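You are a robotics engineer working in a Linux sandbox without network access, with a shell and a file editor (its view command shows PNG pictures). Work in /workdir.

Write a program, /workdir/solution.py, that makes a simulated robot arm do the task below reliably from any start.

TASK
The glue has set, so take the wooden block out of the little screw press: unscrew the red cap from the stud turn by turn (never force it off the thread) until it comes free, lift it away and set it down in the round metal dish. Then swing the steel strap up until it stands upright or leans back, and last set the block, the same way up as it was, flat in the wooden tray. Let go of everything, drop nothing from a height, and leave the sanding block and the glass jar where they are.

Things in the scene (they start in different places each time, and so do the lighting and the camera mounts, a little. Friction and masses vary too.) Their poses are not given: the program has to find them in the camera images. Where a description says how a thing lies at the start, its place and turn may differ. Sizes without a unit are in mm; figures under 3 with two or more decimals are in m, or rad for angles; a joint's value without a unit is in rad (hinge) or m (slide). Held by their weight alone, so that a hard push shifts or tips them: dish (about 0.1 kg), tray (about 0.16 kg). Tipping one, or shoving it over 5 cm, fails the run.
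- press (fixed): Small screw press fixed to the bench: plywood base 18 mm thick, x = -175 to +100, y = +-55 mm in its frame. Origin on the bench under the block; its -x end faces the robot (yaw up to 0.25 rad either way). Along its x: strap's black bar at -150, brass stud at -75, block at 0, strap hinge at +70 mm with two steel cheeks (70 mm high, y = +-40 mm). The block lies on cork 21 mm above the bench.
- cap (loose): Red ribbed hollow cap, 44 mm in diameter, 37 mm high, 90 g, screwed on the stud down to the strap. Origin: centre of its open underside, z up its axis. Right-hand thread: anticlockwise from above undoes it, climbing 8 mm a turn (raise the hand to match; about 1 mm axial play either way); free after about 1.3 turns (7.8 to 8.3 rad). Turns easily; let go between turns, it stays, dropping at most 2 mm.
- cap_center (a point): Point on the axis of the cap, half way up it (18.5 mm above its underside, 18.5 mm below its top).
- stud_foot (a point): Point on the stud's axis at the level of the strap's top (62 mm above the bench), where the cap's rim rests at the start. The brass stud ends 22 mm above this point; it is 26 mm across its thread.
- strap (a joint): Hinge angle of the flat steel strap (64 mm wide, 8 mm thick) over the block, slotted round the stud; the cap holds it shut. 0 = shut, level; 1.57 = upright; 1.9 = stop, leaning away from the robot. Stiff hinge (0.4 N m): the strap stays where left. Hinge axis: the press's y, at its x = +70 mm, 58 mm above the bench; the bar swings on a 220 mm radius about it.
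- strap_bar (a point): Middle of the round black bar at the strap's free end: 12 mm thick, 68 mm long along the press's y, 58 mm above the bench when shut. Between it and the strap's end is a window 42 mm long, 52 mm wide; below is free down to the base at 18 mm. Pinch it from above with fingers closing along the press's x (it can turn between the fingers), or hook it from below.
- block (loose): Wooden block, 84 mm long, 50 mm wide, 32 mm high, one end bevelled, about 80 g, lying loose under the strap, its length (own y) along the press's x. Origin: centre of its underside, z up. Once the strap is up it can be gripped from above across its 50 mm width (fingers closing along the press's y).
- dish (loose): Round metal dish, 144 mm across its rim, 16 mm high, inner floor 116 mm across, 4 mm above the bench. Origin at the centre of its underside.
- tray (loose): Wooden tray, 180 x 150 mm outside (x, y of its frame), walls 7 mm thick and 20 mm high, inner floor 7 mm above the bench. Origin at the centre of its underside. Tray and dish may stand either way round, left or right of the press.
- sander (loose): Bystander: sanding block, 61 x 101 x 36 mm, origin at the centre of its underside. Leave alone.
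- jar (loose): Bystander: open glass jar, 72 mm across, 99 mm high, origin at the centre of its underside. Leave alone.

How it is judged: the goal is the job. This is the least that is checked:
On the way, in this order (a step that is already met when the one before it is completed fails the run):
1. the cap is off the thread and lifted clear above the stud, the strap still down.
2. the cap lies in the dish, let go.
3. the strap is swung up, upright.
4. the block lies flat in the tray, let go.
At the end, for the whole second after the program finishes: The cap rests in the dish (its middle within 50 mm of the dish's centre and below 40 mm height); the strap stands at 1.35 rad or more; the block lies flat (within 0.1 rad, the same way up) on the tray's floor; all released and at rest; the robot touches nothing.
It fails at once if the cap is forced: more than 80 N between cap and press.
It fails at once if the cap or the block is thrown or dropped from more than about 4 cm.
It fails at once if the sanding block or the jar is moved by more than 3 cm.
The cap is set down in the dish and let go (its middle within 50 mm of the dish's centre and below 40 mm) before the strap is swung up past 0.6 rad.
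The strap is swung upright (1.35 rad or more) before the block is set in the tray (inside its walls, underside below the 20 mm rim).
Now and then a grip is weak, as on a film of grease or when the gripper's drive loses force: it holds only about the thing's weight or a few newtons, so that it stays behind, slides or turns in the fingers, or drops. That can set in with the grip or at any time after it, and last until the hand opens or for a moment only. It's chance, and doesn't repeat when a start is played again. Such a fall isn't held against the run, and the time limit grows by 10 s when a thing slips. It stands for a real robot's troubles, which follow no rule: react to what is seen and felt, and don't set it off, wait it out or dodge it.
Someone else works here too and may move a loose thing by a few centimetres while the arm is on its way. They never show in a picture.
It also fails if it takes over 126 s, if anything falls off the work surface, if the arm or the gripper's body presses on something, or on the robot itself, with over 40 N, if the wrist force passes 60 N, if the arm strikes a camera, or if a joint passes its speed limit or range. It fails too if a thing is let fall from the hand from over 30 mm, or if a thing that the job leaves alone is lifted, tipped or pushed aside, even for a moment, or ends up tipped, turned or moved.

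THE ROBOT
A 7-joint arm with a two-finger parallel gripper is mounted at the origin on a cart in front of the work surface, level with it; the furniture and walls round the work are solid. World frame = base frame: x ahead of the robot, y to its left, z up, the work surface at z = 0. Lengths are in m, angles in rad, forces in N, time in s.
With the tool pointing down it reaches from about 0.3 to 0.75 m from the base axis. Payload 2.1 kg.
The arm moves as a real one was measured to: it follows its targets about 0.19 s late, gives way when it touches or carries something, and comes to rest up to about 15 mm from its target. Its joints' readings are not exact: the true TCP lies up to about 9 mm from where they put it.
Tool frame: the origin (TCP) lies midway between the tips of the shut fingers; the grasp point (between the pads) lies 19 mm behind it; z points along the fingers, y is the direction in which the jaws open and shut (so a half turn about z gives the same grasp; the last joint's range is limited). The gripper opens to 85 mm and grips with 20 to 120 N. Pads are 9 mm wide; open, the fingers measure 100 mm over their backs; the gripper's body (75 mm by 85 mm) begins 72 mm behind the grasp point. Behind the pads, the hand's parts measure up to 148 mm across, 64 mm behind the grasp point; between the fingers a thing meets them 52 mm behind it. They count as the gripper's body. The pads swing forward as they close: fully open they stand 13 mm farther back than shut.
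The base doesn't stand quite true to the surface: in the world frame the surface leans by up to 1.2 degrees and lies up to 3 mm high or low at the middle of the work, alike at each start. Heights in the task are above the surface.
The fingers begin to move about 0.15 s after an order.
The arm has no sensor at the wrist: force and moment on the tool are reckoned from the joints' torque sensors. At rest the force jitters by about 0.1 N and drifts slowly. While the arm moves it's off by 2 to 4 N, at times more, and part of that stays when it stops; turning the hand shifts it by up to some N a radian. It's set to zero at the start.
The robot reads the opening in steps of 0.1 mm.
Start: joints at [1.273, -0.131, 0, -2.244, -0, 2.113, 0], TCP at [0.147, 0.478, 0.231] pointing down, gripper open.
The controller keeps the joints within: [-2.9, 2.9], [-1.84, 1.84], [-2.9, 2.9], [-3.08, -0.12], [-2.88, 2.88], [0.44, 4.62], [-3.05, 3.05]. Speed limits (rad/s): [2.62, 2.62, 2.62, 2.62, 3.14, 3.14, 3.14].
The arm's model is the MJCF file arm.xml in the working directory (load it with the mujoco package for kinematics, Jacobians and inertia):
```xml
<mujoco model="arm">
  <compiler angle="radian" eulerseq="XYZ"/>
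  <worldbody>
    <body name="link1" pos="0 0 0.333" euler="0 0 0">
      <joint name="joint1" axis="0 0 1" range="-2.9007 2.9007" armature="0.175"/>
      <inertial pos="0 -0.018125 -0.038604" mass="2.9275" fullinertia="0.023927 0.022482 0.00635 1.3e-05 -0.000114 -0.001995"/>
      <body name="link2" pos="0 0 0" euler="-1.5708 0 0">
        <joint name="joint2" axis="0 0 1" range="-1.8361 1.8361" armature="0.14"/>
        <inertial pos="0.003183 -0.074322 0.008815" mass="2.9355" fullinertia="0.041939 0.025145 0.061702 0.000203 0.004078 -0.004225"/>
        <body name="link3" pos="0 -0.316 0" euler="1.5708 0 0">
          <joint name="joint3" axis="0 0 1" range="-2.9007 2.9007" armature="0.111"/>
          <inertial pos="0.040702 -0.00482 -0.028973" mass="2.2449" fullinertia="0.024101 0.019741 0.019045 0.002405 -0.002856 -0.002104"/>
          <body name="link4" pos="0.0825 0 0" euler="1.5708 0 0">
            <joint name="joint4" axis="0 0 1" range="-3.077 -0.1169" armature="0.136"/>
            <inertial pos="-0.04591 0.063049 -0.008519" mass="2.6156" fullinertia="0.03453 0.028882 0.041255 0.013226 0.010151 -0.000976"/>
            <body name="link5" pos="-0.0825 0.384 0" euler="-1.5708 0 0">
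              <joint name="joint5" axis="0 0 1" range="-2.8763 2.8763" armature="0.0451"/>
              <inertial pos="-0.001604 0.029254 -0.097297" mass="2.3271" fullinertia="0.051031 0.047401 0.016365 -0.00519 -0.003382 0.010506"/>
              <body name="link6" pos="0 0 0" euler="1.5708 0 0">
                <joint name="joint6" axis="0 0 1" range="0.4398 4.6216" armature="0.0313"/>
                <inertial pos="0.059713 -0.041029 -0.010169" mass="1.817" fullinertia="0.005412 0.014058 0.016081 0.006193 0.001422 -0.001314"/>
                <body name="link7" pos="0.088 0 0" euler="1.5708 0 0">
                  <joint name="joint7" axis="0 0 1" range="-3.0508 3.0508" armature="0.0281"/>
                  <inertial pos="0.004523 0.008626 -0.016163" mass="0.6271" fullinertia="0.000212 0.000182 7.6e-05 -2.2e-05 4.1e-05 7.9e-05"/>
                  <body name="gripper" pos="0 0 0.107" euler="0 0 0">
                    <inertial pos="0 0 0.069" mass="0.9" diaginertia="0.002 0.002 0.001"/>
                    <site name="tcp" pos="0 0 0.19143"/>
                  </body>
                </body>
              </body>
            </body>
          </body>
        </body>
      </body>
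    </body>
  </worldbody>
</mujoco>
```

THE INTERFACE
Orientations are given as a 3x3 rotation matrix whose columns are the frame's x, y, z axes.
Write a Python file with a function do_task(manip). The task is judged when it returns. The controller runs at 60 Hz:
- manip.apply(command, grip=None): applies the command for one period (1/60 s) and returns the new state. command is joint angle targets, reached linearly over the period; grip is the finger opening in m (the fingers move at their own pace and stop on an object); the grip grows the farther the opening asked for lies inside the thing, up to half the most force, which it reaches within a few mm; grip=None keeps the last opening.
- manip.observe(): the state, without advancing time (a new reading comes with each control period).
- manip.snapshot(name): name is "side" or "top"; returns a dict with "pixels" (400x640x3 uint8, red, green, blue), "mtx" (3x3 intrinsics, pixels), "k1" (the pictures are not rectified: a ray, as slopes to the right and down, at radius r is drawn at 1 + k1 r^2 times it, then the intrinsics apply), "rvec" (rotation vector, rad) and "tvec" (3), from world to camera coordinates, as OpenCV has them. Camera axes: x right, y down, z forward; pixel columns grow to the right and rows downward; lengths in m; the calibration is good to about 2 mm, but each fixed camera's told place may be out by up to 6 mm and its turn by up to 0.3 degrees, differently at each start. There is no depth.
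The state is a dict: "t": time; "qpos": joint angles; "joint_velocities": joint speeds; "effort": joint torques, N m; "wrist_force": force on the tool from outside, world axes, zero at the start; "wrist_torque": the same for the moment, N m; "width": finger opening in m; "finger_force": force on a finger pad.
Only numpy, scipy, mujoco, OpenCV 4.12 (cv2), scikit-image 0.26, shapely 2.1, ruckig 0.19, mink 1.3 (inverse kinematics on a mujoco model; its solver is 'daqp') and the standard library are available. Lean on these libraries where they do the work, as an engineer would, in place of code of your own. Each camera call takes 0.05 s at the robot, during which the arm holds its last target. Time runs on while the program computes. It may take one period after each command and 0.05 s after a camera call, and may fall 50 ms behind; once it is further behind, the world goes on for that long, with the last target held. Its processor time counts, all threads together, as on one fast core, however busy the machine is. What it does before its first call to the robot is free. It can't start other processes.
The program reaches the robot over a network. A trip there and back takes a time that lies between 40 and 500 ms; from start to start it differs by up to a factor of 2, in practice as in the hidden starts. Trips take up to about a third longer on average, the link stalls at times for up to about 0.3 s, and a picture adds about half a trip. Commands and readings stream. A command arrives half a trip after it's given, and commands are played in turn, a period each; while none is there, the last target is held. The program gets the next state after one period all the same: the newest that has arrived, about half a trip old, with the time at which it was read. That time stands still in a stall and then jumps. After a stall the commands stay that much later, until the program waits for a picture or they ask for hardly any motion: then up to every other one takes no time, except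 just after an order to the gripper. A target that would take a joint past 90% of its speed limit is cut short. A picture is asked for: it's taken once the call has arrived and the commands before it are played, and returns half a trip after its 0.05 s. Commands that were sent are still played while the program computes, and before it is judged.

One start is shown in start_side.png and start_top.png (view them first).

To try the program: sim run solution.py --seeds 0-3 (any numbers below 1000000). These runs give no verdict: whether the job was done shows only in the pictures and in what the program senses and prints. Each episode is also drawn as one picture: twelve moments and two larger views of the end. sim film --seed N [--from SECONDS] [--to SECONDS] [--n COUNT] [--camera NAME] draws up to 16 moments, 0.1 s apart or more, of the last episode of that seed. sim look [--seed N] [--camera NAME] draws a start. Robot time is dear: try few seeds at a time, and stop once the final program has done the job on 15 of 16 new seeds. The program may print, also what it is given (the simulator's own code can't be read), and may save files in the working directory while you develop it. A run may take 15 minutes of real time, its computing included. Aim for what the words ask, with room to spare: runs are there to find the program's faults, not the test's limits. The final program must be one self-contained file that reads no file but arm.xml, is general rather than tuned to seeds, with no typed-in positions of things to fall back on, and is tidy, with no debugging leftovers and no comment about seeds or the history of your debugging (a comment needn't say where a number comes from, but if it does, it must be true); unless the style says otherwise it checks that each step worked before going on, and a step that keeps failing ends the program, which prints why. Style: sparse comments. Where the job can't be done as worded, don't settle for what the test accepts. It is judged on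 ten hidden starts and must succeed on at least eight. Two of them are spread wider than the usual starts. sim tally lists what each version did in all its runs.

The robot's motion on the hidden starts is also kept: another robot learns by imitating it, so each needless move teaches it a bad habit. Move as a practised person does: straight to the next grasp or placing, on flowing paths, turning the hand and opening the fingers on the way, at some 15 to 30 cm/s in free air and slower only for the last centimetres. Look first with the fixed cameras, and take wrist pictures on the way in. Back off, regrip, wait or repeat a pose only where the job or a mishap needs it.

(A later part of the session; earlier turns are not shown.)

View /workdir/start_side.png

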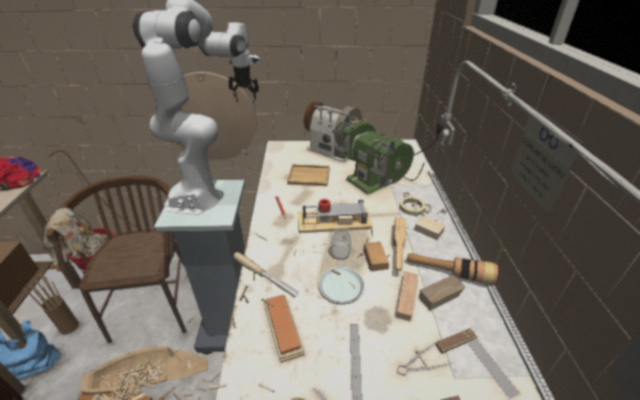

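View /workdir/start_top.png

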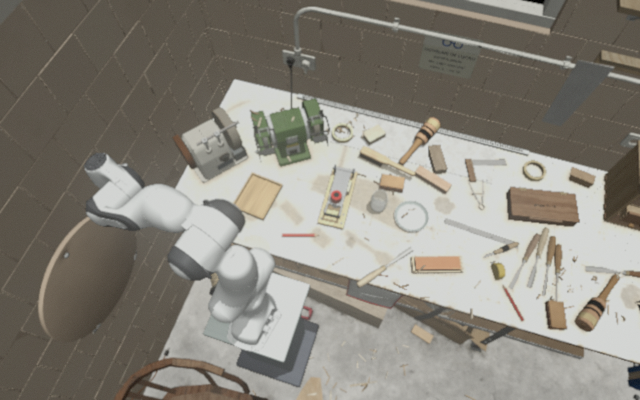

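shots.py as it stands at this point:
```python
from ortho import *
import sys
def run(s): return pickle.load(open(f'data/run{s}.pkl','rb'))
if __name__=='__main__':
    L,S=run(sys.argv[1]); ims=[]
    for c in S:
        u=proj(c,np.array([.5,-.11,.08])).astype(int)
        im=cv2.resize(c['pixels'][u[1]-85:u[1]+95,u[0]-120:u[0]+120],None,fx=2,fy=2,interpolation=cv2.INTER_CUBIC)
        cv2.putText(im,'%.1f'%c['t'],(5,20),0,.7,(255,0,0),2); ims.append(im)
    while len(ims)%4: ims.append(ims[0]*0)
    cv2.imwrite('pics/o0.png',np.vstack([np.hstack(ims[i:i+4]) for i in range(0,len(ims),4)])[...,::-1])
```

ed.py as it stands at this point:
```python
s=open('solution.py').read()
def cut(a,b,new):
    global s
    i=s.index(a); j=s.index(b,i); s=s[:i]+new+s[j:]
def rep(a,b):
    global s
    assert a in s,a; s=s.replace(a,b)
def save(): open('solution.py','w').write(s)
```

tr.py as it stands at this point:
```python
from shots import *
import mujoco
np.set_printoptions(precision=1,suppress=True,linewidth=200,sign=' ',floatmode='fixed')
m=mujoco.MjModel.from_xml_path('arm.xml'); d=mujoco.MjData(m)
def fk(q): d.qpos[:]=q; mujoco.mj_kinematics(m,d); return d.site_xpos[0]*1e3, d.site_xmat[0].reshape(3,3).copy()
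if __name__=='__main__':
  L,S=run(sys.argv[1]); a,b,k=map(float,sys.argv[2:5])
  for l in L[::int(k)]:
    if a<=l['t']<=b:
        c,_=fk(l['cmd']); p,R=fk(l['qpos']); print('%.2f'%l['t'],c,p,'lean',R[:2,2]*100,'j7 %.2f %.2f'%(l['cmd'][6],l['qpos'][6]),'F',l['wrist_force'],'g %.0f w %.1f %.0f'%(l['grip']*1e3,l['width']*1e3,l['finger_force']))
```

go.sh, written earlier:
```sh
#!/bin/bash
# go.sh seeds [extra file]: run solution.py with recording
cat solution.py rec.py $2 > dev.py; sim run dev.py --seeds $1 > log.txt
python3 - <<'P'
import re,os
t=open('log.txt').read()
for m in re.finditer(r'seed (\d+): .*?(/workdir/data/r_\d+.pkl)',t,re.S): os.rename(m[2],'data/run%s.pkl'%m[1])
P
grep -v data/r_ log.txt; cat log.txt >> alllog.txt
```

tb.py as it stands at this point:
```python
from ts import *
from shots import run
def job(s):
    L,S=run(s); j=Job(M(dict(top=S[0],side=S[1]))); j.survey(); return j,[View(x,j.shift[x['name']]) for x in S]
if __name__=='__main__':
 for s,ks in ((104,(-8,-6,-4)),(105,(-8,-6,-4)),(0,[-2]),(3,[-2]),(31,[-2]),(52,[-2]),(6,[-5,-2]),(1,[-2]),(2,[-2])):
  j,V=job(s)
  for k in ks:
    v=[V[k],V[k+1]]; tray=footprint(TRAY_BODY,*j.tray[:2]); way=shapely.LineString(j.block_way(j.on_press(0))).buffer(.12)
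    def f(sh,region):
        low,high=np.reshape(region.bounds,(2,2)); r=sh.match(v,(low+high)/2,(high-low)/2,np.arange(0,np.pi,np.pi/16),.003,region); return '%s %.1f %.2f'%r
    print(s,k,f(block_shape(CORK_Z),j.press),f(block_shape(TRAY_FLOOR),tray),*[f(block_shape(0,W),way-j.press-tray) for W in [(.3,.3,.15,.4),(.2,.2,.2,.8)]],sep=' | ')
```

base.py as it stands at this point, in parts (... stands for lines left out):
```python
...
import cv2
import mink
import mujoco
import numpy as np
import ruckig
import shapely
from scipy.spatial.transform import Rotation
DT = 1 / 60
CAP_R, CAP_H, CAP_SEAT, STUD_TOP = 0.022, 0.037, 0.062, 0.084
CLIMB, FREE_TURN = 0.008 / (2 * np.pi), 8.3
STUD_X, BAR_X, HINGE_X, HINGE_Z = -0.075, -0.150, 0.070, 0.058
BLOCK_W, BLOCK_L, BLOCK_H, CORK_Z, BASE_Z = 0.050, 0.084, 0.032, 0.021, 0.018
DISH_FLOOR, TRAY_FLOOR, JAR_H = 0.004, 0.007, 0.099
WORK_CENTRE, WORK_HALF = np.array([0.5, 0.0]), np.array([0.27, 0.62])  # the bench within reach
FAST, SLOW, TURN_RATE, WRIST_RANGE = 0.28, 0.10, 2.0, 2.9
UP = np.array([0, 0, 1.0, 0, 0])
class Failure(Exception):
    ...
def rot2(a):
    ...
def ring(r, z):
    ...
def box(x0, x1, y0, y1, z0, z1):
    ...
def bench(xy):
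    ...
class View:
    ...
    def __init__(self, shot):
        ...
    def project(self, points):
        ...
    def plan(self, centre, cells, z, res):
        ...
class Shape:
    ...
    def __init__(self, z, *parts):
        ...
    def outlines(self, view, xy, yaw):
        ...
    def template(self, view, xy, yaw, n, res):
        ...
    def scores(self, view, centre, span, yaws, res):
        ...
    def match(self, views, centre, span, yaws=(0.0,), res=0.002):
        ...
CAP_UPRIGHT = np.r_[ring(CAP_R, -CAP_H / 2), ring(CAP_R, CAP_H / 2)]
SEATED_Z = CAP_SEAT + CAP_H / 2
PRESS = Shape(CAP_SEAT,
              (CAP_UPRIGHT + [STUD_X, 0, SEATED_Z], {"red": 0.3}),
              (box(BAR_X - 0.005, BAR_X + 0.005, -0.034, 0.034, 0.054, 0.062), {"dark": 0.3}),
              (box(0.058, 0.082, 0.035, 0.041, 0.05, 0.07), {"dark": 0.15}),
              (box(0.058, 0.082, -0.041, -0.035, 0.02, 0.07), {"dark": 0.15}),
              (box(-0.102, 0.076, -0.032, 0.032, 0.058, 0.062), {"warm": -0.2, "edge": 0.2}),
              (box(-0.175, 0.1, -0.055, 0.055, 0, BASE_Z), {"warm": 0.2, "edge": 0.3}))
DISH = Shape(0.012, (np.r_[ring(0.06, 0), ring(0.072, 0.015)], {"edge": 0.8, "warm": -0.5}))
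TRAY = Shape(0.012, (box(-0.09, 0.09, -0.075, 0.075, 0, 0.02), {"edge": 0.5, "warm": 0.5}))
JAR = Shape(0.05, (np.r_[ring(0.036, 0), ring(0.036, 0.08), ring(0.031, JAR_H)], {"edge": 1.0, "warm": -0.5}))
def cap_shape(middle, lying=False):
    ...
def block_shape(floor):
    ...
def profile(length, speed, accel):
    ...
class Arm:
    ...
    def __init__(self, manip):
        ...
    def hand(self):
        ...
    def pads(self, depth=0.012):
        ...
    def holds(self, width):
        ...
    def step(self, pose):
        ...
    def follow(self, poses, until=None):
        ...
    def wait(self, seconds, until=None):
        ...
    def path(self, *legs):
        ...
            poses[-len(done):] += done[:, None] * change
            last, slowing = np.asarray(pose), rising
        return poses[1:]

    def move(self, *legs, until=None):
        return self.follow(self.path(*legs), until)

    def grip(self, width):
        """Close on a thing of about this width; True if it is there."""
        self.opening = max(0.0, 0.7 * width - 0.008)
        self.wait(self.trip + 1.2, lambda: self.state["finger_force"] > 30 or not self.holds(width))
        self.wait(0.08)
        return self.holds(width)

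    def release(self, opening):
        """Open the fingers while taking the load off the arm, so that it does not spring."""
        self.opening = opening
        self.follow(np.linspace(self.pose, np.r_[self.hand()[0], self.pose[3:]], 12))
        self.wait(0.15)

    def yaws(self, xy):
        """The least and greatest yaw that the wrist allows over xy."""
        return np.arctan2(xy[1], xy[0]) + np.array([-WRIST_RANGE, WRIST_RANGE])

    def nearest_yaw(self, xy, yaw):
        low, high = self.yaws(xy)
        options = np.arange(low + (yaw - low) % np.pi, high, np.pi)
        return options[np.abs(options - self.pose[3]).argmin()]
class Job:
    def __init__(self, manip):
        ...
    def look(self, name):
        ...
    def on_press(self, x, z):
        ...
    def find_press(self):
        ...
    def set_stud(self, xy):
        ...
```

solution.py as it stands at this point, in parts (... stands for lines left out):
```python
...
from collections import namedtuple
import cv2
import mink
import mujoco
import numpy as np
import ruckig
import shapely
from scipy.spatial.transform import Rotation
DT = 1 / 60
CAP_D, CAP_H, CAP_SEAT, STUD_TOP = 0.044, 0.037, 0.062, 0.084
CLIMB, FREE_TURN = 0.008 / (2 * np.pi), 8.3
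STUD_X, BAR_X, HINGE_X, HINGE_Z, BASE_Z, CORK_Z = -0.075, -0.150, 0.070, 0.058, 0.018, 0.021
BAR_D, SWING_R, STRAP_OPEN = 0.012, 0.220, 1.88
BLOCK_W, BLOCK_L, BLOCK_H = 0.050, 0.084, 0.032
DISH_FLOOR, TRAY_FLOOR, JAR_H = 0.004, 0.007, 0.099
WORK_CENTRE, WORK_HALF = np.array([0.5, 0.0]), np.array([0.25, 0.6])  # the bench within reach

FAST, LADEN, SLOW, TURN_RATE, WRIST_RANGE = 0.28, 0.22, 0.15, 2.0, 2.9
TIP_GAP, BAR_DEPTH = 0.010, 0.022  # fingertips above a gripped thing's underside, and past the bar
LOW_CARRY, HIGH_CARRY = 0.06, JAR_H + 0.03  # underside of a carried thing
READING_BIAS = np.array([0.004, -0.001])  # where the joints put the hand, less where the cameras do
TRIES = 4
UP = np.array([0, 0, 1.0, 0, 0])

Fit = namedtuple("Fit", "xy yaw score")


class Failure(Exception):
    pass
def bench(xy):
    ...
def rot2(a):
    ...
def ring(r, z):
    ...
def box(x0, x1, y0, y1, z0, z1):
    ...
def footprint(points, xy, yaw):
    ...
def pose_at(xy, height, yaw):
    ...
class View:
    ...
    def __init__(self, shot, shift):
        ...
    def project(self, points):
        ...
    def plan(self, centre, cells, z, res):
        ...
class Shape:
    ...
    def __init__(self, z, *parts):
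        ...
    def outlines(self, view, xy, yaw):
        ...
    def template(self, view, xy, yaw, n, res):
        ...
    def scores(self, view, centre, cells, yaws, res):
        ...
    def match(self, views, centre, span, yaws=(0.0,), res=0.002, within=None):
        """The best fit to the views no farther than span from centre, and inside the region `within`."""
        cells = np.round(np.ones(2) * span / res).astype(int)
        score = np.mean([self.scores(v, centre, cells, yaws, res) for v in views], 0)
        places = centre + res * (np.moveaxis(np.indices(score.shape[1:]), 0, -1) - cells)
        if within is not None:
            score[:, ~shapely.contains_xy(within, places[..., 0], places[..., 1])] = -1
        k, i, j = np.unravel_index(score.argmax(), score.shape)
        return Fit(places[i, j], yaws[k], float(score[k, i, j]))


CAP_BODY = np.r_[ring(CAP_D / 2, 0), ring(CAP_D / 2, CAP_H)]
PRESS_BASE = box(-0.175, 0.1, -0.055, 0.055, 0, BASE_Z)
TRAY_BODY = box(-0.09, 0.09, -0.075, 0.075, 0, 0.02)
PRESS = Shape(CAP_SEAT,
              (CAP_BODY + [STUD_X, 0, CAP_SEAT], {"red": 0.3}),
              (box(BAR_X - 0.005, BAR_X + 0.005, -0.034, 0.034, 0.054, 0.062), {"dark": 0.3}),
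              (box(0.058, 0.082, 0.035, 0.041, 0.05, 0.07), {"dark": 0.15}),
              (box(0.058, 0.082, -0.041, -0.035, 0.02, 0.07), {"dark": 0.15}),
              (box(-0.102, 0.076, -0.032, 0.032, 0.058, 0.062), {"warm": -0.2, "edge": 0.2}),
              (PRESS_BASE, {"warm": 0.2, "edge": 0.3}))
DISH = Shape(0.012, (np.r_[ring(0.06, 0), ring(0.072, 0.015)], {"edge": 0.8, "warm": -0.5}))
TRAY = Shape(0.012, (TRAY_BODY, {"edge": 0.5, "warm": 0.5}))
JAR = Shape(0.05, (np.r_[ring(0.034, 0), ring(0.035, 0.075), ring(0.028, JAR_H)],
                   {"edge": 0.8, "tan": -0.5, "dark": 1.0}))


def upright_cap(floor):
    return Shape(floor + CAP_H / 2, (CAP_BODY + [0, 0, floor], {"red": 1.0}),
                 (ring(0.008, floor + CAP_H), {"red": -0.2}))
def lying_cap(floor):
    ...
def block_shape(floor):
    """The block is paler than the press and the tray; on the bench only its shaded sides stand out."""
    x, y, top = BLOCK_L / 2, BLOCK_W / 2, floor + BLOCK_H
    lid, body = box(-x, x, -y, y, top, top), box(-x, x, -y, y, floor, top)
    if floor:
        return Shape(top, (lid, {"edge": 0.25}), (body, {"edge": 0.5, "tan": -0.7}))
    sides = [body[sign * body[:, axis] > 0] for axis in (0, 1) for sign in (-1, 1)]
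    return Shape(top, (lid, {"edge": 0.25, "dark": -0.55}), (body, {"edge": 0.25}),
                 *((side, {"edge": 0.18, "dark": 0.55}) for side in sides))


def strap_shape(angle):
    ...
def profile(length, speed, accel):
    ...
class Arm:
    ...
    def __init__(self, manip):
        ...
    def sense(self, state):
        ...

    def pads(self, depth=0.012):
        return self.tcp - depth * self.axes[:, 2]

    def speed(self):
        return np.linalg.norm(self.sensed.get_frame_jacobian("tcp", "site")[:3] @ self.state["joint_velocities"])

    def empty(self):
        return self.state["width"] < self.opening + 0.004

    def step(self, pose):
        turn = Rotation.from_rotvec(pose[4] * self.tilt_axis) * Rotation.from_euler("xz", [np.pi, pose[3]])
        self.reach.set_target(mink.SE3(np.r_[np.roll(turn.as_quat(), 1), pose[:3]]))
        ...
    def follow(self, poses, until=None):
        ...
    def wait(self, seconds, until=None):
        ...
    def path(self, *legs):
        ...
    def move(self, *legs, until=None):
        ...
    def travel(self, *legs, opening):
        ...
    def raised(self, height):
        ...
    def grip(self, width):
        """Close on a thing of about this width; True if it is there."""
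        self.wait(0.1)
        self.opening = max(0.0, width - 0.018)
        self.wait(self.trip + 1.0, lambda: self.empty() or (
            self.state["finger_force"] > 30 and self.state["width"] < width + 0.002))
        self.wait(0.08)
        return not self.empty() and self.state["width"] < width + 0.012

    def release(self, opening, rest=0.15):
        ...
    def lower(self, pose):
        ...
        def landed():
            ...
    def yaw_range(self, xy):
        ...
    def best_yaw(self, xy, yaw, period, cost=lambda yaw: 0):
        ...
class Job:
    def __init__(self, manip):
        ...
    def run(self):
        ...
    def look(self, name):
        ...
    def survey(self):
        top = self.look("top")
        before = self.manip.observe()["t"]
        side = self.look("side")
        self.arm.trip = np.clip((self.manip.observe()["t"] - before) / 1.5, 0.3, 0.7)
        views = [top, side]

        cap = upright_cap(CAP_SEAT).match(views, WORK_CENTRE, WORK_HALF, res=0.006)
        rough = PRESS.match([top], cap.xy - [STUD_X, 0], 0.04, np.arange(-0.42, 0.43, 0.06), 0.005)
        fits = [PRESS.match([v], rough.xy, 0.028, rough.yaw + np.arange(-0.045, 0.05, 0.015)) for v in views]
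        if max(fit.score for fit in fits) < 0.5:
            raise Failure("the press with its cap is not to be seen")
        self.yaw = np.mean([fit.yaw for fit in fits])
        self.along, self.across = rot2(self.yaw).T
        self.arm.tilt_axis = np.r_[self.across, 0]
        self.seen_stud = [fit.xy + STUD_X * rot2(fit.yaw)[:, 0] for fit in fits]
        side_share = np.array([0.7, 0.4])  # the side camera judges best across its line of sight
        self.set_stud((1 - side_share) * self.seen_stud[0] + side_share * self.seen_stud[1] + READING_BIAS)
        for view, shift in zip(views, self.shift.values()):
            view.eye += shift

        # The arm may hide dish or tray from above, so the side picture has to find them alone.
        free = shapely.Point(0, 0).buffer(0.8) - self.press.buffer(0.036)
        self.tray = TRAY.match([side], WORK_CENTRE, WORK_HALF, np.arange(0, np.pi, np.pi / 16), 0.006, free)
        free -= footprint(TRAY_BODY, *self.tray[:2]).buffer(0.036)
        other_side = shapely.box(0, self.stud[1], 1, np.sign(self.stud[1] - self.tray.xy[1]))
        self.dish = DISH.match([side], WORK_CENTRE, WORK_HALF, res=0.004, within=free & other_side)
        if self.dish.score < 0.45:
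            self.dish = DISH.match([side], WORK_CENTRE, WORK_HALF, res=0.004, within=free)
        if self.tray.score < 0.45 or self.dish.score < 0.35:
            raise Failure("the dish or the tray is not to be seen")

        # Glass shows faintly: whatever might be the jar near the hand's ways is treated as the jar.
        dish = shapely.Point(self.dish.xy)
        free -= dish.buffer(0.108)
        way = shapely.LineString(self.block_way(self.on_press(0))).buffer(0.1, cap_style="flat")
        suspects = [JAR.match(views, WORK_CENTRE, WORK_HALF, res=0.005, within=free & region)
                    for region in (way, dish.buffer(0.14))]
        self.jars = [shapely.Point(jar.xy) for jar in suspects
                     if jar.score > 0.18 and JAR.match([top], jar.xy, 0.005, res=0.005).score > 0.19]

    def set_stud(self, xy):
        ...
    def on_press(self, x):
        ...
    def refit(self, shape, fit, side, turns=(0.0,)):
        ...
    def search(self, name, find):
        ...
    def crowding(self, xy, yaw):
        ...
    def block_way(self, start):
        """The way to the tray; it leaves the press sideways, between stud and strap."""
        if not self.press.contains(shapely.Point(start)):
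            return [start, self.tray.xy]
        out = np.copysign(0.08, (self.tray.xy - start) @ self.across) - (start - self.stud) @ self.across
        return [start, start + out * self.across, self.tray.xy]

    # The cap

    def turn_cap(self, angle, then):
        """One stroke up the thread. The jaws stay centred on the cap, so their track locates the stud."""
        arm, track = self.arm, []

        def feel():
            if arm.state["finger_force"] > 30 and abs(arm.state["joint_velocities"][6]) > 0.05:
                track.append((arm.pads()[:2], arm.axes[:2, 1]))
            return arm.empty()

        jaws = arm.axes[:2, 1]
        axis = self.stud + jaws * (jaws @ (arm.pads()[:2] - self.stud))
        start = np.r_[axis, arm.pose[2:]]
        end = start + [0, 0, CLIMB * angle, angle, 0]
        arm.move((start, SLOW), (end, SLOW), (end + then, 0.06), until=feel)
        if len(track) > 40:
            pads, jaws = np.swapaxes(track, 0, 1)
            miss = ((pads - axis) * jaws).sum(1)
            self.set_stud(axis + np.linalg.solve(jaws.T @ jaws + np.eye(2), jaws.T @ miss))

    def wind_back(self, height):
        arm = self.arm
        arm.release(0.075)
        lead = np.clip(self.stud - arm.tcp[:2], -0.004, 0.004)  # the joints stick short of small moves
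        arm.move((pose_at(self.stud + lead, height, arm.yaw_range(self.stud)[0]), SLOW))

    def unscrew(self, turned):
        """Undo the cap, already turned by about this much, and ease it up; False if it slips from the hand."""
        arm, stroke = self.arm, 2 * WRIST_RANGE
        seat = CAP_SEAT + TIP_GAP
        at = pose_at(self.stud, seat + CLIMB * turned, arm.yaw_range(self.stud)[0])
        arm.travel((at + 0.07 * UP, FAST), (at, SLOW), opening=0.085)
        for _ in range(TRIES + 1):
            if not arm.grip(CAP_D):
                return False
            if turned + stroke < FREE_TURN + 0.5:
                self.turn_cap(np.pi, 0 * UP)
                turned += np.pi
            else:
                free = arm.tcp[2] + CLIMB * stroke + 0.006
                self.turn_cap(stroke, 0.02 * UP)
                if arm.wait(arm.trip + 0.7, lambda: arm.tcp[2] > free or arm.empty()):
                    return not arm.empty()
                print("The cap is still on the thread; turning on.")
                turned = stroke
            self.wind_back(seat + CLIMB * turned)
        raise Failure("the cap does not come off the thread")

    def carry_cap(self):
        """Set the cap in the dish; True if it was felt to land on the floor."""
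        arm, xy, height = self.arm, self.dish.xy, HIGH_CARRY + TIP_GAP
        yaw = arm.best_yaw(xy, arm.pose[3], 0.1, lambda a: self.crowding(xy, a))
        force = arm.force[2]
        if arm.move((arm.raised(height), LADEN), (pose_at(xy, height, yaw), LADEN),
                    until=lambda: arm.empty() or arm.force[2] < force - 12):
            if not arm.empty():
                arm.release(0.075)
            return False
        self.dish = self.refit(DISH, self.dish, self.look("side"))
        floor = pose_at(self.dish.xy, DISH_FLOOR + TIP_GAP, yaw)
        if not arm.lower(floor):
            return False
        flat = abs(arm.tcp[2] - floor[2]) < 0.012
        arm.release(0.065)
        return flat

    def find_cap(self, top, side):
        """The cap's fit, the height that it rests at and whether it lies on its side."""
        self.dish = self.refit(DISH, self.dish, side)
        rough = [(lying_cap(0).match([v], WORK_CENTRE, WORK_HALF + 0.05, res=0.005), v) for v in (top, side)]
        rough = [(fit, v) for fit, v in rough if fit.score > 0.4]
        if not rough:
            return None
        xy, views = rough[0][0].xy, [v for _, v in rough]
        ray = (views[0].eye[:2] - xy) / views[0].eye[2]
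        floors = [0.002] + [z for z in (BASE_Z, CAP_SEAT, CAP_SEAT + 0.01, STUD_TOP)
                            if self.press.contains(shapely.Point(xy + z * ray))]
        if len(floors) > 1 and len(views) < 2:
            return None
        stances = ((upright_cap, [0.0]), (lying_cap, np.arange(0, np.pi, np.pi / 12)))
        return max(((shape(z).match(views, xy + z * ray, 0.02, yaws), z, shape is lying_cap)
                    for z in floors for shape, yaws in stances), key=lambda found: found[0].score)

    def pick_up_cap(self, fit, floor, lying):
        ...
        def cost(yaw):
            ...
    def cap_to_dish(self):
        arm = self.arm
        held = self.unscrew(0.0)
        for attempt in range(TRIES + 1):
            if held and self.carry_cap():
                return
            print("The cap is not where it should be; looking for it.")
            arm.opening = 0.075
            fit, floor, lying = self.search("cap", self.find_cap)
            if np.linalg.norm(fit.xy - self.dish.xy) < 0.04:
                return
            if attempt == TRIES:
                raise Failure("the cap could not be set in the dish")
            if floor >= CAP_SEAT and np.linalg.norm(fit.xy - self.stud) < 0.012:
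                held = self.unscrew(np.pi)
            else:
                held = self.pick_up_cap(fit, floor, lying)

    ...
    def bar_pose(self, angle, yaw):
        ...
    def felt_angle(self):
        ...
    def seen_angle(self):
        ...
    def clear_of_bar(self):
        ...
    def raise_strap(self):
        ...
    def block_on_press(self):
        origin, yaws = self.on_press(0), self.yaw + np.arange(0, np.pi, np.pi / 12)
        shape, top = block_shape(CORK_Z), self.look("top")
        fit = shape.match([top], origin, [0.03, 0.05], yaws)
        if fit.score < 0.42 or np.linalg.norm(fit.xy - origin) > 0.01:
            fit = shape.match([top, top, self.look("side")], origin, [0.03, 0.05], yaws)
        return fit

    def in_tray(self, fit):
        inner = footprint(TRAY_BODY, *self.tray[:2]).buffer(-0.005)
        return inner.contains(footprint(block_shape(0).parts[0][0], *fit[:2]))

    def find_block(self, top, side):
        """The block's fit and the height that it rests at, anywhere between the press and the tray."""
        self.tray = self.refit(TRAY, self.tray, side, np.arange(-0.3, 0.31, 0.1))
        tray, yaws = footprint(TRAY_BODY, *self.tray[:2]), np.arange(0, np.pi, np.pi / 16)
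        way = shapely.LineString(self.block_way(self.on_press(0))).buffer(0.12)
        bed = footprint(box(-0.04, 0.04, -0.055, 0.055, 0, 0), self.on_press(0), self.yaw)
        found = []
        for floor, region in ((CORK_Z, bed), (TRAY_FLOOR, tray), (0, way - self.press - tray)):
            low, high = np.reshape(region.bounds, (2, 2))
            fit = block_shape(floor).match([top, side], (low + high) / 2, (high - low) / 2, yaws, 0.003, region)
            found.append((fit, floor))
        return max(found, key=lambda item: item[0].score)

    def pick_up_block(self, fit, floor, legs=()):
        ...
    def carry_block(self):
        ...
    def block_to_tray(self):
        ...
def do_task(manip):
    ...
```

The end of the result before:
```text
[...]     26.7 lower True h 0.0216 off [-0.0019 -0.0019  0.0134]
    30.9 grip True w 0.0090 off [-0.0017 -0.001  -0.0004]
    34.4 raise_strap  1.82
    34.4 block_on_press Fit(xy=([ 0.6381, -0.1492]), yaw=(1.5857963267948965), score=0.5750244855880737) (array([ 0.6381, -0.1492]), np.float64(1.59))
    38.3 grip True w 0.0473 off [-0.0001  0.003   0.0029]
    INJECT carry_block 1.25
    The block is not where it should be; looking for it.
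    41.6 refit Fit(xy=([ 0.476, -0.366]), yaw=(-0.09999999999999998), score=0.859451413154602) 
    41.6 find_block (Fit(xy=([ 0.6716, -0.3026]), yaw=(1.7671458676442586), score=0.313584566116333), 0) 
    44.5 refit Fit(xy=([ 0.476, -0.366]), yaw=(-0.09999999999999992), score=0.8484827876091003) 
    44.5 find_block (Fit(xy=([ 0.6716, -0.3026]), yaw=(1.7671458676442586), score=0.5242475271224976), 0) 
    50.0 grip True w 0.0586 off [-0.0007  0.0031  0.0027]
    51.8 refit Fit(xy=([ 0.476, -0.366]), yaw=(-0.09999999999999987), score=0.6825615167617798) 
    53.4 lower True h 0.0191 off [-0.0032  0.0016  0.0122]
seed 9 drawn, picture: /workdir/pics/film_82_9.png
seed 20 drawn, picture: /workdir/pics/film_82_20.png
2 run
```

```bash
cd /workdir; cp data/run9.pkl data/run109.pkl; cp data/run20.pkl data/run120.pkl; python3 - <<'E'
from shots import *
rows=[]
for s,y in ((9,-.26),(20,-.26)):
    L,S=run(s); r=[]
    for c in S[-7:-3]:
        u=proj(c,np.array([.58,y,.04])).astype(int)
        r.append(cv2.resize(c['pixels'][u[1]-50:u[1]+45,u[0]-48:u[0]+48],None,fx=5,fy=5,interpolation=cv2.INTER_CUBIC))
    rows.append(np.hstack(r))
cv2.imwrite('pics/o1.png',np.vstack(rows)[...,::-1])
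E
```

View /workdir/pics/o1.png

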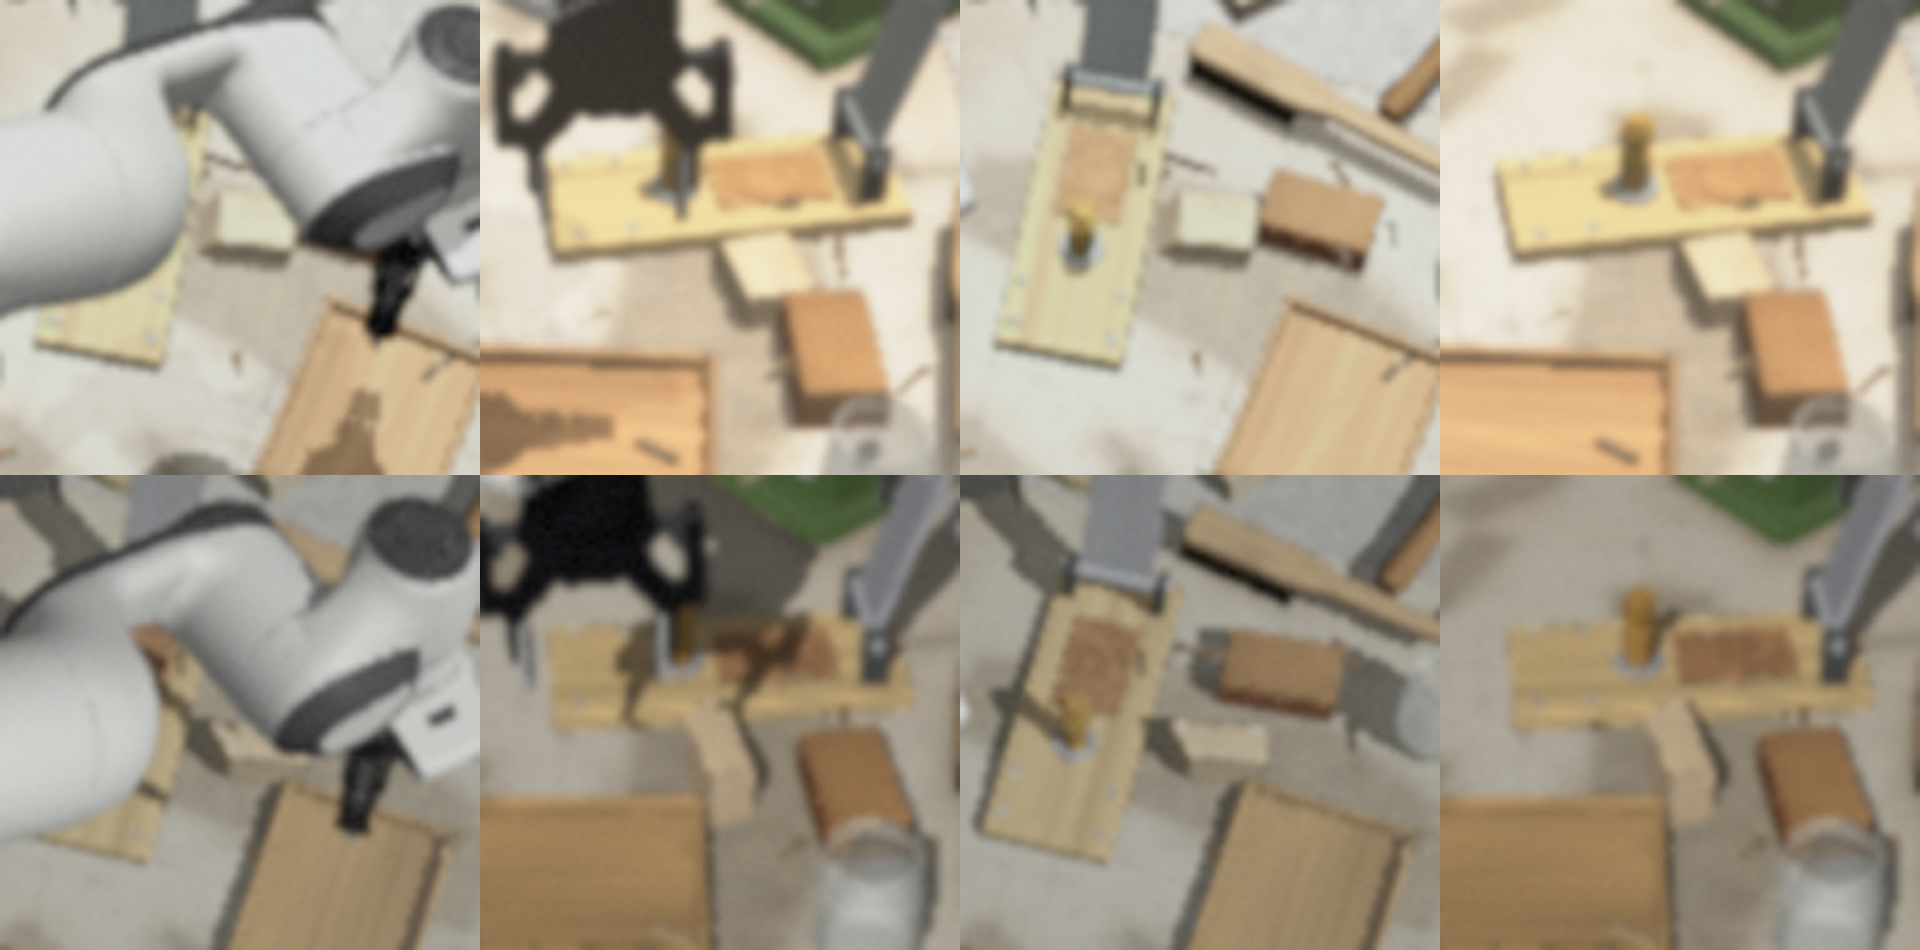

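```bash
cd /workdir; python3 - <<'E'
from ed import *
rep("PRESS = Shape(","SANDER_BODY = box(-0.0305, 0.0305, -0.0505, 0.0505, 0, 0.036)\nPRESS = Shape(")
rep("JAR = Shape(",'SANDER = Shape(0.03, (SANDER_BODY, {"edge": 0.5, "tan": 0.5}))\nJAR = Shape(')
rep("        views = [top, side]\n","        views = self.first_views = [top, side]\n")
rep("        return Fit(places[i, j], yaws[k], float(score[k, i, j]))\n",'''        return Fit(places[i, j], yaws[k], float(score[k, i, j]))

    def find(self, views, region, yaws=(0.0,), res=0.004):
        """The best fit anywhere in a region."""
        if region.is_empty:
            return Fit(None, 0.0, -1.0)
        low, high = np.reshape(region.bounds, (2, 2))
        return self.match(views, (low + high) / 2, (high - low) / 2, yaws, res, region)
''')
cut("        tray, yaws = footprint(TRAY_BODY","        return max(found",'''        tray = footprint(TRAY_BODY, *self.tray[:2])
        bed = footprint(box(-0.04, 0.04, -0.055, 0.055, 0, 0), self.on_press(0), self.yaw)
        way = shapely.LineString(self.block_way(self.on_press(0)))
        ground = way.buffer(0.12) - self.press - tray
        sander = SANDER.find(self.first_views, way.buffer(0.2) - (self.press | tray).buffer(0.025), HALF_TURN)
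        if sander.score > 0.45:  # it looks much like the block
            ground -= footprint(SANDER_BODY, *sander[:2]).buffer(0.018)
        found = [(block_shape(floor).find([top, side], region, HALF_TURN, 0.003), floor)
                 for floor, region in ((CORK_Z, bed), (TRAY_FLOOR, tray), (0, ground))]
''')
rep("WORK_HALF, np.arange(0, np.pi, np.pi / 16),","WORK_HALF, HALF_TURN,")
rep("(lying_cap, np.arange(0, np.pi, np.pi / 12))","(lying_cap, HALF_TURN)")
rep("self.yaw + np.arange(0, np.pi, np.pi / 12)","self.yaw + HALF_TURN")
rep("UP = np.array","HALF_TURN = np.arange(0, np.pi, np.pi / 16)\nUP = np.array")
rep('< width + 0.012','< width + 0.003')
rep("np.copysign(0.08,","np.copysign(0.055,")
rep("flat = abs(arm.tcp[2] - floor[2]) < 0.012","flat = -0.012 < arm.tcp[2] - floor[2] < 0.006")
rep("self.dish.xy) < 0.04:","self.dish.xy) < 0.042:")
rep("PRESS_BASE = box(","BLOCK_BODY = box(-BLOCK_L / 2, BLOCK_L / 2, -BLOCK_W / 2, BLOCK_W / 2, 0, BLOCK_H)\nPRESS_BASE = box(")
rep("block_shape(0).parts[0][0]","BLOCK_BODY")
cut("    x, y, top = BLOCK_L","    if floor:","    body, top = BLOCK_BODY + [0, 0, floor], floor + BLOCK_H\n    lid = body[BLOCK_BODY[:, 2] > 0]\n")
save()
E
cat > tb2.py <<'E'
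from tb import *
of=SANDER.find
def f(*a): r=of(*a); print('sander %s %.1f %.2f'%r,end=' | '); return r
SANDER.find=f
for s,ks in ((109,(-7,-5)),(120,(-7,-5)),(104,(-8,-6)),(105,(-8,-6)),(0,[-2]),(3,[-2]),(31,[-2]),(52,[-2]),(6,[-5,-2]),(1,[-2]),(2,[-2])):
  j,V=job(s)
  for k in ks:
    r=j.find_block(V[k],V[k+1]); print(s,k,'%s %.1f %.2f'%r[0],r[1],j.in_tray(r[0]))
E
python3 tb2.py; ./go.sh 100-107 | grep -v -e set_stud -e survey -e drawn
```

```text
sander [ 0.652 -0.341] 0.0 0.84 | 109 -7 [ 0.611 -0.253] 1.8 0.43 0 False
sander [ 0.652 -0.341] 0.0 0.84 | 109 -5 [ 0.611 -0.253] 1.8 0.47 0 False
sander [ 0.666 -0.312] 0.0 0.78 | 120 -7 [ 0.572 -0.054] 2.0 0.23 0 False
sander [ 0.666 -0.312] 0.0 0.78 | 120 -5 [ 0.619 -0.101] 0.0 0.26 0.021 False
sander [ 0.667 -0.286] 2.9 0.87 | 104 -8 [ 0.6   -0.253] 2.4 0.30 0 False
sander [ 0.667 -0.286] 2.9 0.87 | 104 -6 [ 0.585 -0.25 ] 1.4 0.53 0 False
sander [ 0.667 -0.288] 2.9 0.80 | 105 -8 [ 0.622 -0.003] 1.4 0.55 0 False
sander [ 0.667 -0.288] 2.9 0.80 | 105 -6 [ 0.622 -0.   ] 1.4 0.29 0 False
sander [ 0.607 -0.287] 0.0 0.85 | 0 -2 [ 0.542 -0.432] 1.6 0.57 0.007 True
sander [ 0.641 -0.35 ] 0.0 0.90 | 3 -2 [ 0.491 -0.411] 1.6 0.55 0.007 True
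sander [ 0.633 -0.193] 2.9 0.80 | 31 -2 [0.398 0.165] 1.4 0.54 0.007 True
sander [ 0.693 -0.381] 0.2 0.88 | 52 -2 [ 0.524 -0.489] 1.4 0.77 0.007 True
sander [ 0.653 -0.294] 0.2 0.74 | 6 -5 [ 0.591 -0.131] 1.6 0.63 0.021 False
sander [ 0.653 -0.294] 0.2 0.74 | 6 -2 [0.389 0.198] 1.6 0.56 0.007 True
sander [ 0.691 -0.346] 0.2 0.75 | 1 -2 [0.464 0.135] 1.8 0.51 0.007 True
sander [ 0.647 -0.295] 0.4 0.86 | 2 -2 [0.419 0.198] 1.4 0.54 0.007 True
seed 100: ran (38.87 s, 0.29 s of it while the program computed)
  peaks (forces smoothed over 0.04 s; joint_speed as a share of its limit): {'wrist_N': 11.78, 'joint_speed': 0.64}
  printed:
    5.7 grip True w 0.0403 off [0.0003 0.0082 0.0022]
    11.5 grip True w 0.0417 off [ 0.0069 -0.0014 -0.0004]
    17.5 refit Fit(xy=([ 0.444, -0.291]), yaw=(0.0), score=0.8517628312110901) 
    19.8 lower True h 0.0140 off [-0.0058  0.0019  0.0138]
    23.4 grip True w 0.0090 off [-0.0015  0.0009 -0.0002]
    26.9 raise_strap  1.81
    26.9 block_on_press Fit(xy=([ 0.569 , -0.1494]), yaw=(1.3382963267948966), score=0.6218370795249939) (array([ 0.569 , -0.1494]), np.float64(1.34))
    30.9 grip True w 0.0473 off [0.0001 0.0005 0.0032]
    33.4 refit Fit(xy=([0.473, 0.177]), yaw=(0.09634954084936209), score=0.7066078186035156) 
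    35.2 lower True h 0.0192 off [-0.0056 -0.0054  0.0135]
seed 101: ran (38.88 s, 0.3 s of it while the program computed)
  peaks (forces smoothed over 0.04 s; joint_speed as a share of its limit): {'wrist_N': 10.39, 'joint_speed': 0.64}
  printed:
    5.7 grip True w 0.0411 off [-0.0008  0.0037  0.0009]
    11.5 grip True w 0.0413 off [0.0071 0.0053 0.0005]
    18.3 refit Fit(xy=([0.398, 0.223]), yaw=(0.0), score=0.5876284837722778) 
    20.4 lower True h 0.0147 off [-0.0048 -0.0034  0.0112]
    24.5 grip True w 0.0090 off [-0.0012 -0.0003 -0.0001]
    27.9 raise_strap  1.80
    27.9 block_on_press Fit(xy=([ 0.5748, -0.1118]), yaw=(1.5557963267948967), score=0.6686209440231323) (array([ 0.5768, -0.1138]), np.float64(1.56))
    31.7 grip True w 0.0472 off [0.0005 0.0028 0.0032]
    33.8 refit Fit(xy=([ 0.47 , -0.315]), yaw=(0.10000000000000003), score=0.7714879512786865) 
    35.4 lower True h 0.0189 off [-0.0039  0.0037  0.012 ]
seed 102: ran (40.18 s, 0.29 s of it while the program computed)
  peaks (forces smoothed over 0.04 s; joint_speed as a share of its limit): {'wrist_N': 10.03, 'joint_speed': 0.64}; upsets: ['dish was moved 26 mm at 5.0 s']
  printed:
    5.7 grip True w 0.0414 off [-0.0017  0.001   0.0002]
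    11.5 grip True w 0.0415 off [ 0.0066 -0.0017 -0.0015]
    17.9 refit Fit(xy=([ 0.455, -0.312]), yaw=(0.0), score=0.7695480585098267) 
    20.4 lower True h 0.0125 off [-0.0013  0.0018  0.0179]
    24.3 grip True w 0.0090 off [-0.0014  0.0008 -0.0004]
    27.7 raise_strap  1.81
    27.7 block_on_press Fit(xy=([ 0.6493, -0.1158]), yaw=(1.4657963267948966), score=0.6020170450210571) (array([ 0.6453, -0.1138]), np.float64(1.47))
    31.8 grip True w 0.0473 off [0.0004 0.0036 0.0036]
    34.8 refit Fit(xy=([0.392, 0.216]), yaw=(5.551115123125783e-17), score=0.6200294494628906) 
    36.5 lower True h 0.0182 off [-0.0036 -0.005   0.0139]
seed 103: ran (38.83 s, 0.28 s of it while the program computed)
  peaks (forces smoothed over 0.04 s; joint_speed as a share of its limit): {'wrist_N': 15.89, 'joint_speed': 0.64}; upsets: ['dish was moved 18 mm at 4.4 s']
  printed:
    5.6 grip True w 0.0368 off [-0.0044 -0.0105  0.0038]
    11.4 grip True w 0.0417 off [ 0.0048 -0.0055 -0.0028]
    17.3 refit Fit(xy=([ 0.546, -0.424]), yaw=(0.0), score=0.7672356367111206) 
    19.7 lower True h 0.0119 off [-0.0059  0.0069  0.0177]
    23.5 grip True w 0.0090 off [-0.0005  0.0014  0.0002]
    27.0 raise_strap  1.80
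    27.0 block_on_press Fit(xy=([ 0.5276, -0.2401]), yaw=(1.7432963267948964), score=0.663148045539856) (array([ 0.5256, -0.2401]), np.float64(1.74))
    30.6 grip True w 0.0473 off [0.0005 0.0023 0.0032]
    33.6 refit Fit(xy=([0.479, 0.177]), yaw=(0.19634954084936213), score=0.7188057899475098) 
    35.4 lower True h 0.0177 off [-0.005   0.0006  0.0168]
seed 104: ran (38.3 s, 0.32 s of it while the program computed)
  peaks (forces smoothed over 0.04 s; joint_speed as a share of its limit): {'wrist_N': 12.62, 'joint_speed': 0.64}
  printed:
    5.4 grip True w 0.0391 off [-0.0018 -0.0005  0.0002]
    11.1 grip True w 0.0414 off [ 0.0081 -0.0032 -0.0036]
    17.4 refit Fit(xy=([ 0.461, -0.393]), yaw=(0.0), score=0.7708324790000916) 
    19.7 lower True h 0.0110 off [-0.0057  0.0028  0.0145]
    23.6 grip True w 0.0090 off [-0.0005  0.0007  0.0001]
    27.0 raise_strap  1.80
    27.0 block_on_press Fit(xy=([ 0.5783, -0.1631]), yaw=(1.3832963267948966), score=0.6316797733306885) (array([ 0.5803, -0.1651]), np.float64(1.38))
    30.6 grip True w 0.0472 off [0.0012 0.003  0.0035]
    33.3 refit Fit(xy=([0.449, 0.153]), yaw=(0.09634954084936209), score=0.7063648104667664) 
    34.9 lower True h 0.0191 off [-0.0062  0.0011  0.0126]
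seed 105: ran (40.96 s, 0.28 s of it while the program computed)
  peaks (forces smoothed over 0.04 s; joint_speed as a share of its limit): {'wrist_N': 8.49, 'joint_speed': 0.64}; upsets: ['dish was moved 29 mm at 18.4 s']
  printed:
    5.7 grip True w 0.0414 off [-0.0019 -0.0005  0.    ]
    11.4 grip True w 0.0413 off [ 0.0035 -0.0022 -0.0012]
    18.7 refit Fit(xy=([0.444, 0.301]), yaw=(0.0), score=0.5951483845710754) 
    21.0 lower True h 0.0148 off [-0.0044 -0.0078  0.0154]
    25.6 grip True w 0.0090 off [-0.0021 -0.001  -0.0003]
    29.2 raise_strap  1.80
    29.2 block_on_press Fit(xy=([ 0.5952, -0.1656]), yaw=(1.3607963267948966), score=0.5547806024551392) (array([ 0.5932, -0.1656]), np.float64(1.36))
    33.0 grip True w 0.0473 off [0.0009 0.0033 0.0035]
    35.1 refit Fit(xy=([ 0.512, -0.348]), yaw=(0.09634954084936209), score=0.8691082000732422) 
    37.3 lower True h 0.0193 off [-0.0012  0.007   0.0143]
seed 106: ran (39.89 s, 0.31 s of it while the program computed)
  peaks (forces smoothed over 0.04 s; joint_speed as a share of its limit): {'wrist_N': 9.23, 'joint_speed': 0.64}
  printed:
    5.8 grip True w 0.0411 off [0.0002 0.0066 0.0014]
    11.6 grip True w 0.0417 off [ 0.0084 -0.0012 -0.002 ]
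    18.1 refit Fit(xy=([ 0.51 , -0.423]), yaw=(0.0), score=0.8484821319580078) 
    20.3 lower True h 0.0135 off [-0.0047  0.0026  0.0142]
    24.3 grip True w 0.0090 off [-0.0009  0.0017 -0.0003]
    27.6 raise_strap  1.80
    27.6 block_on_press Fit(xy=([ 0.6274, -0.161 ]), yaw=(1.5632963267948965), score=0.6209187507629395) (array([ 0.6294, -0.157 ]), np.float64(1.56))
    31.5 grip True w 0.0475 off [0.0004 0.0036 0.0033]
    34.7 refit Fit(xy=([0.392, 0.258]), yaw=(5.551115123125783e-17), score=0.7097090482711792) 
    36.4 lower True h 0.0196 off [-0.0042 -0.0043  0.013 ]
seed 107: ran (42.13 s, 0.37 s of it while the program computed)
  peaks (forces smoothed over 0.04 s; joint_speed as a share of its limit): {'wrist_N': 10.9, 'joint_speed': 0.64}
  printed:
    6.2 grip True w 0.0407 off [0.0001 0.0053 0.0009]
    12.0 grip True w 0.0413 off [ 0.0067 -0.0028 -0.0014]
    18.6 refit Fit(xy=([0.494, 0.079]), yaw=(0.0), score=0.6650393009185791) 
    21.2 lower True h 0.0128 off [-0.0052 -0.0031  0.0195]
    25.4 grip True w 0.0090 off [-0.0012  0.0007 -0.0001]
    29.1 raise_strap  1.80
    29.1 block_on_press Fit(xy=([ 0.5639, -0.1927]), yaw=(1.6907963267948967), score=0.6197388172149658) (array([ 0.5659, -0.1927]), np.float64(1.69))
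    33.2 grip True w 0.0472 off [0.0007 0.0026 0.0044]
    35.8 refit Fit(xy=([ 0.53, -0.48]), yaw=(2.945243112740431), score=0.8647098541259766) 
    38.2 lower True h 0.0212 off [-0.0036  0.0051  0.0175]
8 run
```

```bash
cd /workdir; python3 - <<'E'
from shots import *
for s in range(100,108):
    L,S=run(s); f=np.array([l['finger_force'] for l in L]); on=np.flatnonzero(np.diff((f>15).astype(int))); print(s,len(on),[int(f[a+6:b-4].min()) for a,b in zip(on[::2],on[1::2])],end=' | ')
from ed import *
cut("    def grip(self","    def release",'''    def grip(self, width):
        """Close on a thing of about this width, anew if the grip feels weak; True if the thing is there."""
        self.wait(0.1)
        for again in (True, False):
            self.opening = max(0.0, width - 0.018)
            if not self.wait(self.trip + 1.2, lambda: self.state["width"] < width + 0.002):
                return False
            self.wait(0.5, lambda: self.firm() or self.empty())
            self.wait(0.08)
            if self.firm() or self.empty() or not again:
                return not self.empty()
            print("The grip is weak; gripping again.")
            self.opening = width + 0.02
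            self.wait(self.trip + 1.0, lambda: self.state["width"] > width + 0.004)

''')
rep("    def empty(self):",'''    def firm(self):
        return self.state["finger_force"] > 15

    def empty(self):''')
cut("    def turn_cap","    def wind_back",'''    def turn_cap(self, angle, lift):
        """One stroke up the thread, then a lift; False if the grip gave way."""
        arm, track = self.arm, []

        def feel():
            if abs(arm.state["joint_velocities"][6]) > 0.05:
                track.append((arm.pads()[:2], arm.axes[:2, 1]))
            return not arm.firm()

        jaws = arm.axes[:2, 1]
        axis = self.stud + jaws * (jaws @ (arm.pads()[:2] - self.stud))
        start = np.r_[axis, arm.pose[2:]]
        end = start + [0, 0, CLIMB * angle, angle, 0]
        slipped = arm.move((start, SLOW), (end, SLOW), (end + lift * UP, 0.06), until=feel)
        if len(track) > 40:  # the arm gives way and the jaws stay centred on the cap: their track locates the stud
            pads, jaws = np.swapaxes(track, 0, 1)
            miss = ((pads - axis) * jaws).sum(1)
            self.set_stud(axis + np.linalg.solve(jaws.T @ jaws + np.eye(2), jaws.T @ miss))
        return not slipped

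''')
cut("        for _ in range(TRIES + 1):\n            if not arm.grip(CAP_D)","        raise Failure(\"the cap does not",'''        for _ in range(TRIES + 2):
            if not arm.grip(CAP_D):
                return False
            left, wrist = max(FREE_TURN + 0.6 - turned, 1.0), arm.state["qpos"][6]
            last = left <= stroke
            if not self.turn_cap(left if last else np.pi, 0.02 if last else 0.0):
                print("The grip on the cap gave way; gripping again.")
                turned = min(turned + wrist - arm.state["qpos"][6], FREE_TURN)
            elif not last:
                turned += np.pi
            elif arm.wait(arm.trip + 0.8, lambda: arm.tcp[2] > arm.pose[2] - 0.013 or arm.empty()):
                return not arm.empty()
            else:
                print("The cap is still on the thread; turning on.")
                turned = np.pi
            self.wind_back(seat + CLIMB * turned)
''')
save()
E
echo; python3 - <<'E'
from tr import *
for s in range(100,108):
    L,S=run(s); i=next(k for k,l in enumerate(L) if l['cmd'][6]<-2.85); c=fk(L[i+40]['cmd'])[0][2]
    print(s,np.array([fk(L[i+k]['qpos'])[0][2]-c for k in range(30,100,6)]))
E
(cat inj_base.py; echo "_inj('turn_cap',2,1.2,.9,.0442); _inj('grip',4,1.5,1.2,.0125); _inj('carry_block',1,1.6,.35,.056)") > i1.py
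(cat inj_base.py; echo "_inj('grip',4,0,1.4,.0502); _inj('carry_block',1,2.6,.35,.056)") > i2.py
./go.sh 10 i1.py;./go.sh 11 i2.py
```

```text
100 8 [57, 45, 58, 63] | 101 12 [15, 15, 15, 61, 58, 63] | 102 8 [60, 62, 58, 31] | 
100 [-20.9 -20.7 -20.2 -18.8 -15.1 -12.0  -8.2  -6.5  -6.1  -6.1  -5.2  -2.2]
101 [-20.1 -19.9 -19.5 -17.0 -12.7  -9.4  -7.0  -6.3  -6.3  -6.1  -4.5   2.5]
102 [-22.4 -22.3 -22.2 -22.0 -20.3 -16.4 -11.4  -7.7  -5.8  -5.6  -5.6  -5.5]
103 [-23.6 -23.3 -21.8 -18.0 -11.9  -7.5  -6.0  -5.7  -5.7  -5.1  -0.5   7.4]
104 [-24.0 -23.5 -20.8 -16.0 -11.9  -7.0  -5.7  -5.6  -5.7  -4.7   0.1   1.3]
105 [-21.6 -21.4 -21.1 -20.8 -19.4 -18.1  -9.6  -6.6  -6.3  -5.8  -5.9  -5.9]
106 [-22.7 -22.4 -22.1 -19.5 -13.0 -10.1  -6.0  -5.5  -5.5  -5.5  -3.6   1.7]
107 [-22.0 -21.8 -21.6 -21.1 -19.4 -15.3 -10.1  -6.8  -5.8  -5.8  -5.8  -5.8]
seed 10: ran (49.28 s, 0.57 s of it while the program computed)
  peaks (forces smoothed over 0.04 s; joint_speed as a share of its limit): {'wrist_N': 9.58, 'joint_speed': 0.64}
  printed:
    0.0 set_stud  [ 0.5322 -0.136 ]
    0.0 survey  dish [ 0.448 -0.304] tray [0.38  0.288] jars 0
    6.1 grip True w 0.0410 off [-0.0015 -0.0065  0.003 ]
    8.6 set_stud  [ 0.5345 -0.1414]
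    12.1 grip True w 0.0417 off [ 0.0057 -0.0029  0.0006]
    INJECT turn_cap 1.2
    16.1 set_stud  [ 0.5377 -0.1423]
    18.3 refit Fit(xy=([ 0.454, -0.31 ]), yaw=(0.0), score=0.7061207294464111) 
    20.7 lower True h 0.0144 off [-0.0065  0.0041  0.0151]
    24.4 grip True w 0.0090 off [-0.0015  0.0004 -0.0002]
    28.3 raise_strap  1.82
    28.3 block_on_press Fit(xy=([ 0.6115, -0.1517]), yaw=(1.3907963267948966), score=0.5637572407722473) (array([ 0.6115, -0.1557]), np.float64(1.39))
    INJECT grip 1.5
    32.4 grip True w 0.0473 off [0.0005 0.0024 0.0036]
    INJECT carry_block 1.6
    The block is not where it should be; looking for it.
    36.1 refit Fit(xy=([0.386, 0.279]), yaw=(2.945243112740431), score=0.6589572429656982) 
    36.1 find_block (Fit(xy=([0.5547, 0.0286]), yaw=(1.3744467859455345), score=0.5262168049812317), 0) 
    41.0 grip True w 0.0472 off [ 0.     -0.0001  0.0034]
    43.2 refit Fit(xy=([0.386, 0.282]), yaw=(2.945243112740431), score=0.6094161868095398) 
    45.3 lower True h 0.0193 off [-0.0009 -0.0041  0.0165]
seed 10 drawn, picture: /workdir/pics/film_91_10.png
1 run
seed 11: ran (42.65 s, 0.57 s of it while the program computed)
  peaks (forces smoothed over 0.04 s; joint_speed as a share of its limit): {'wrist_N': 21.96, 'joint_speed': 0.64}
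  printed:
    0.0 set_stud  [ 0.4925 -0.0646]
    0.0 survey  dish [ 0.368 -0.304] tray [0.41 0.21] jars 0
    5.7 grip True w 0.0402 off [-0.0016 -0.0012  0.0002]
    8.1 set_stud  [ 0.4959 -0.065 ]
    11.4 grip True w 0.0418 off [ 0.0082 -0.0025 -0.0019]
    18.0 refit Fit(xy=([ 0.371, -0.307]), yaw=(0.0), score=0.6552501320838928) 
    21.1 lower True h 0.0022 off [-0.0037  0.0019  0.0206]
    25.1 grip True w 0.0090 off [ 0.0022 -0.0011  0.0012]
    28.6 raise_strap  1.81
    28.6 block_on_press Fit(xy=([ 0.5707, -0.0828]), yaw=(1.3307963267948966), score=0.6470643281936646) (array([ 0.5687, -0.0828]), np.float64(1.33))
    INJECT grip 0
    33.2 grip True w 0.0502 off [-0.001  -0.0031  0.0014]
    INJECT carry_block 2.6
    35.9 refit Fit(xy=([0.413, 0.213]), yaw=(0.09634954084936209), score=0.6814969182014465) 
    37.5 lower False h 0.0485 off [ 0.0007 -0.0041  0.0397]
    The block is not where it should be; looking for it.
    38.7 refit Fit(xy=([0.413, 0.213]), yaw=(0.09634954084936215), score=0.7153798937797546) 
    38.7 find_block (Fit(xy=([0.437, 0.213]), yaw=(1.9634954084936207), score=0.5739651918411255), 0.007) 
seed 11 drawn, picture: /workdir/pics/film_92_11.png
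1 run
Traceback (most recent call last):
  File "<stdin>", line 3, in <module>
ValueError: zero-size array to reduction operation minimum which has no identity
```

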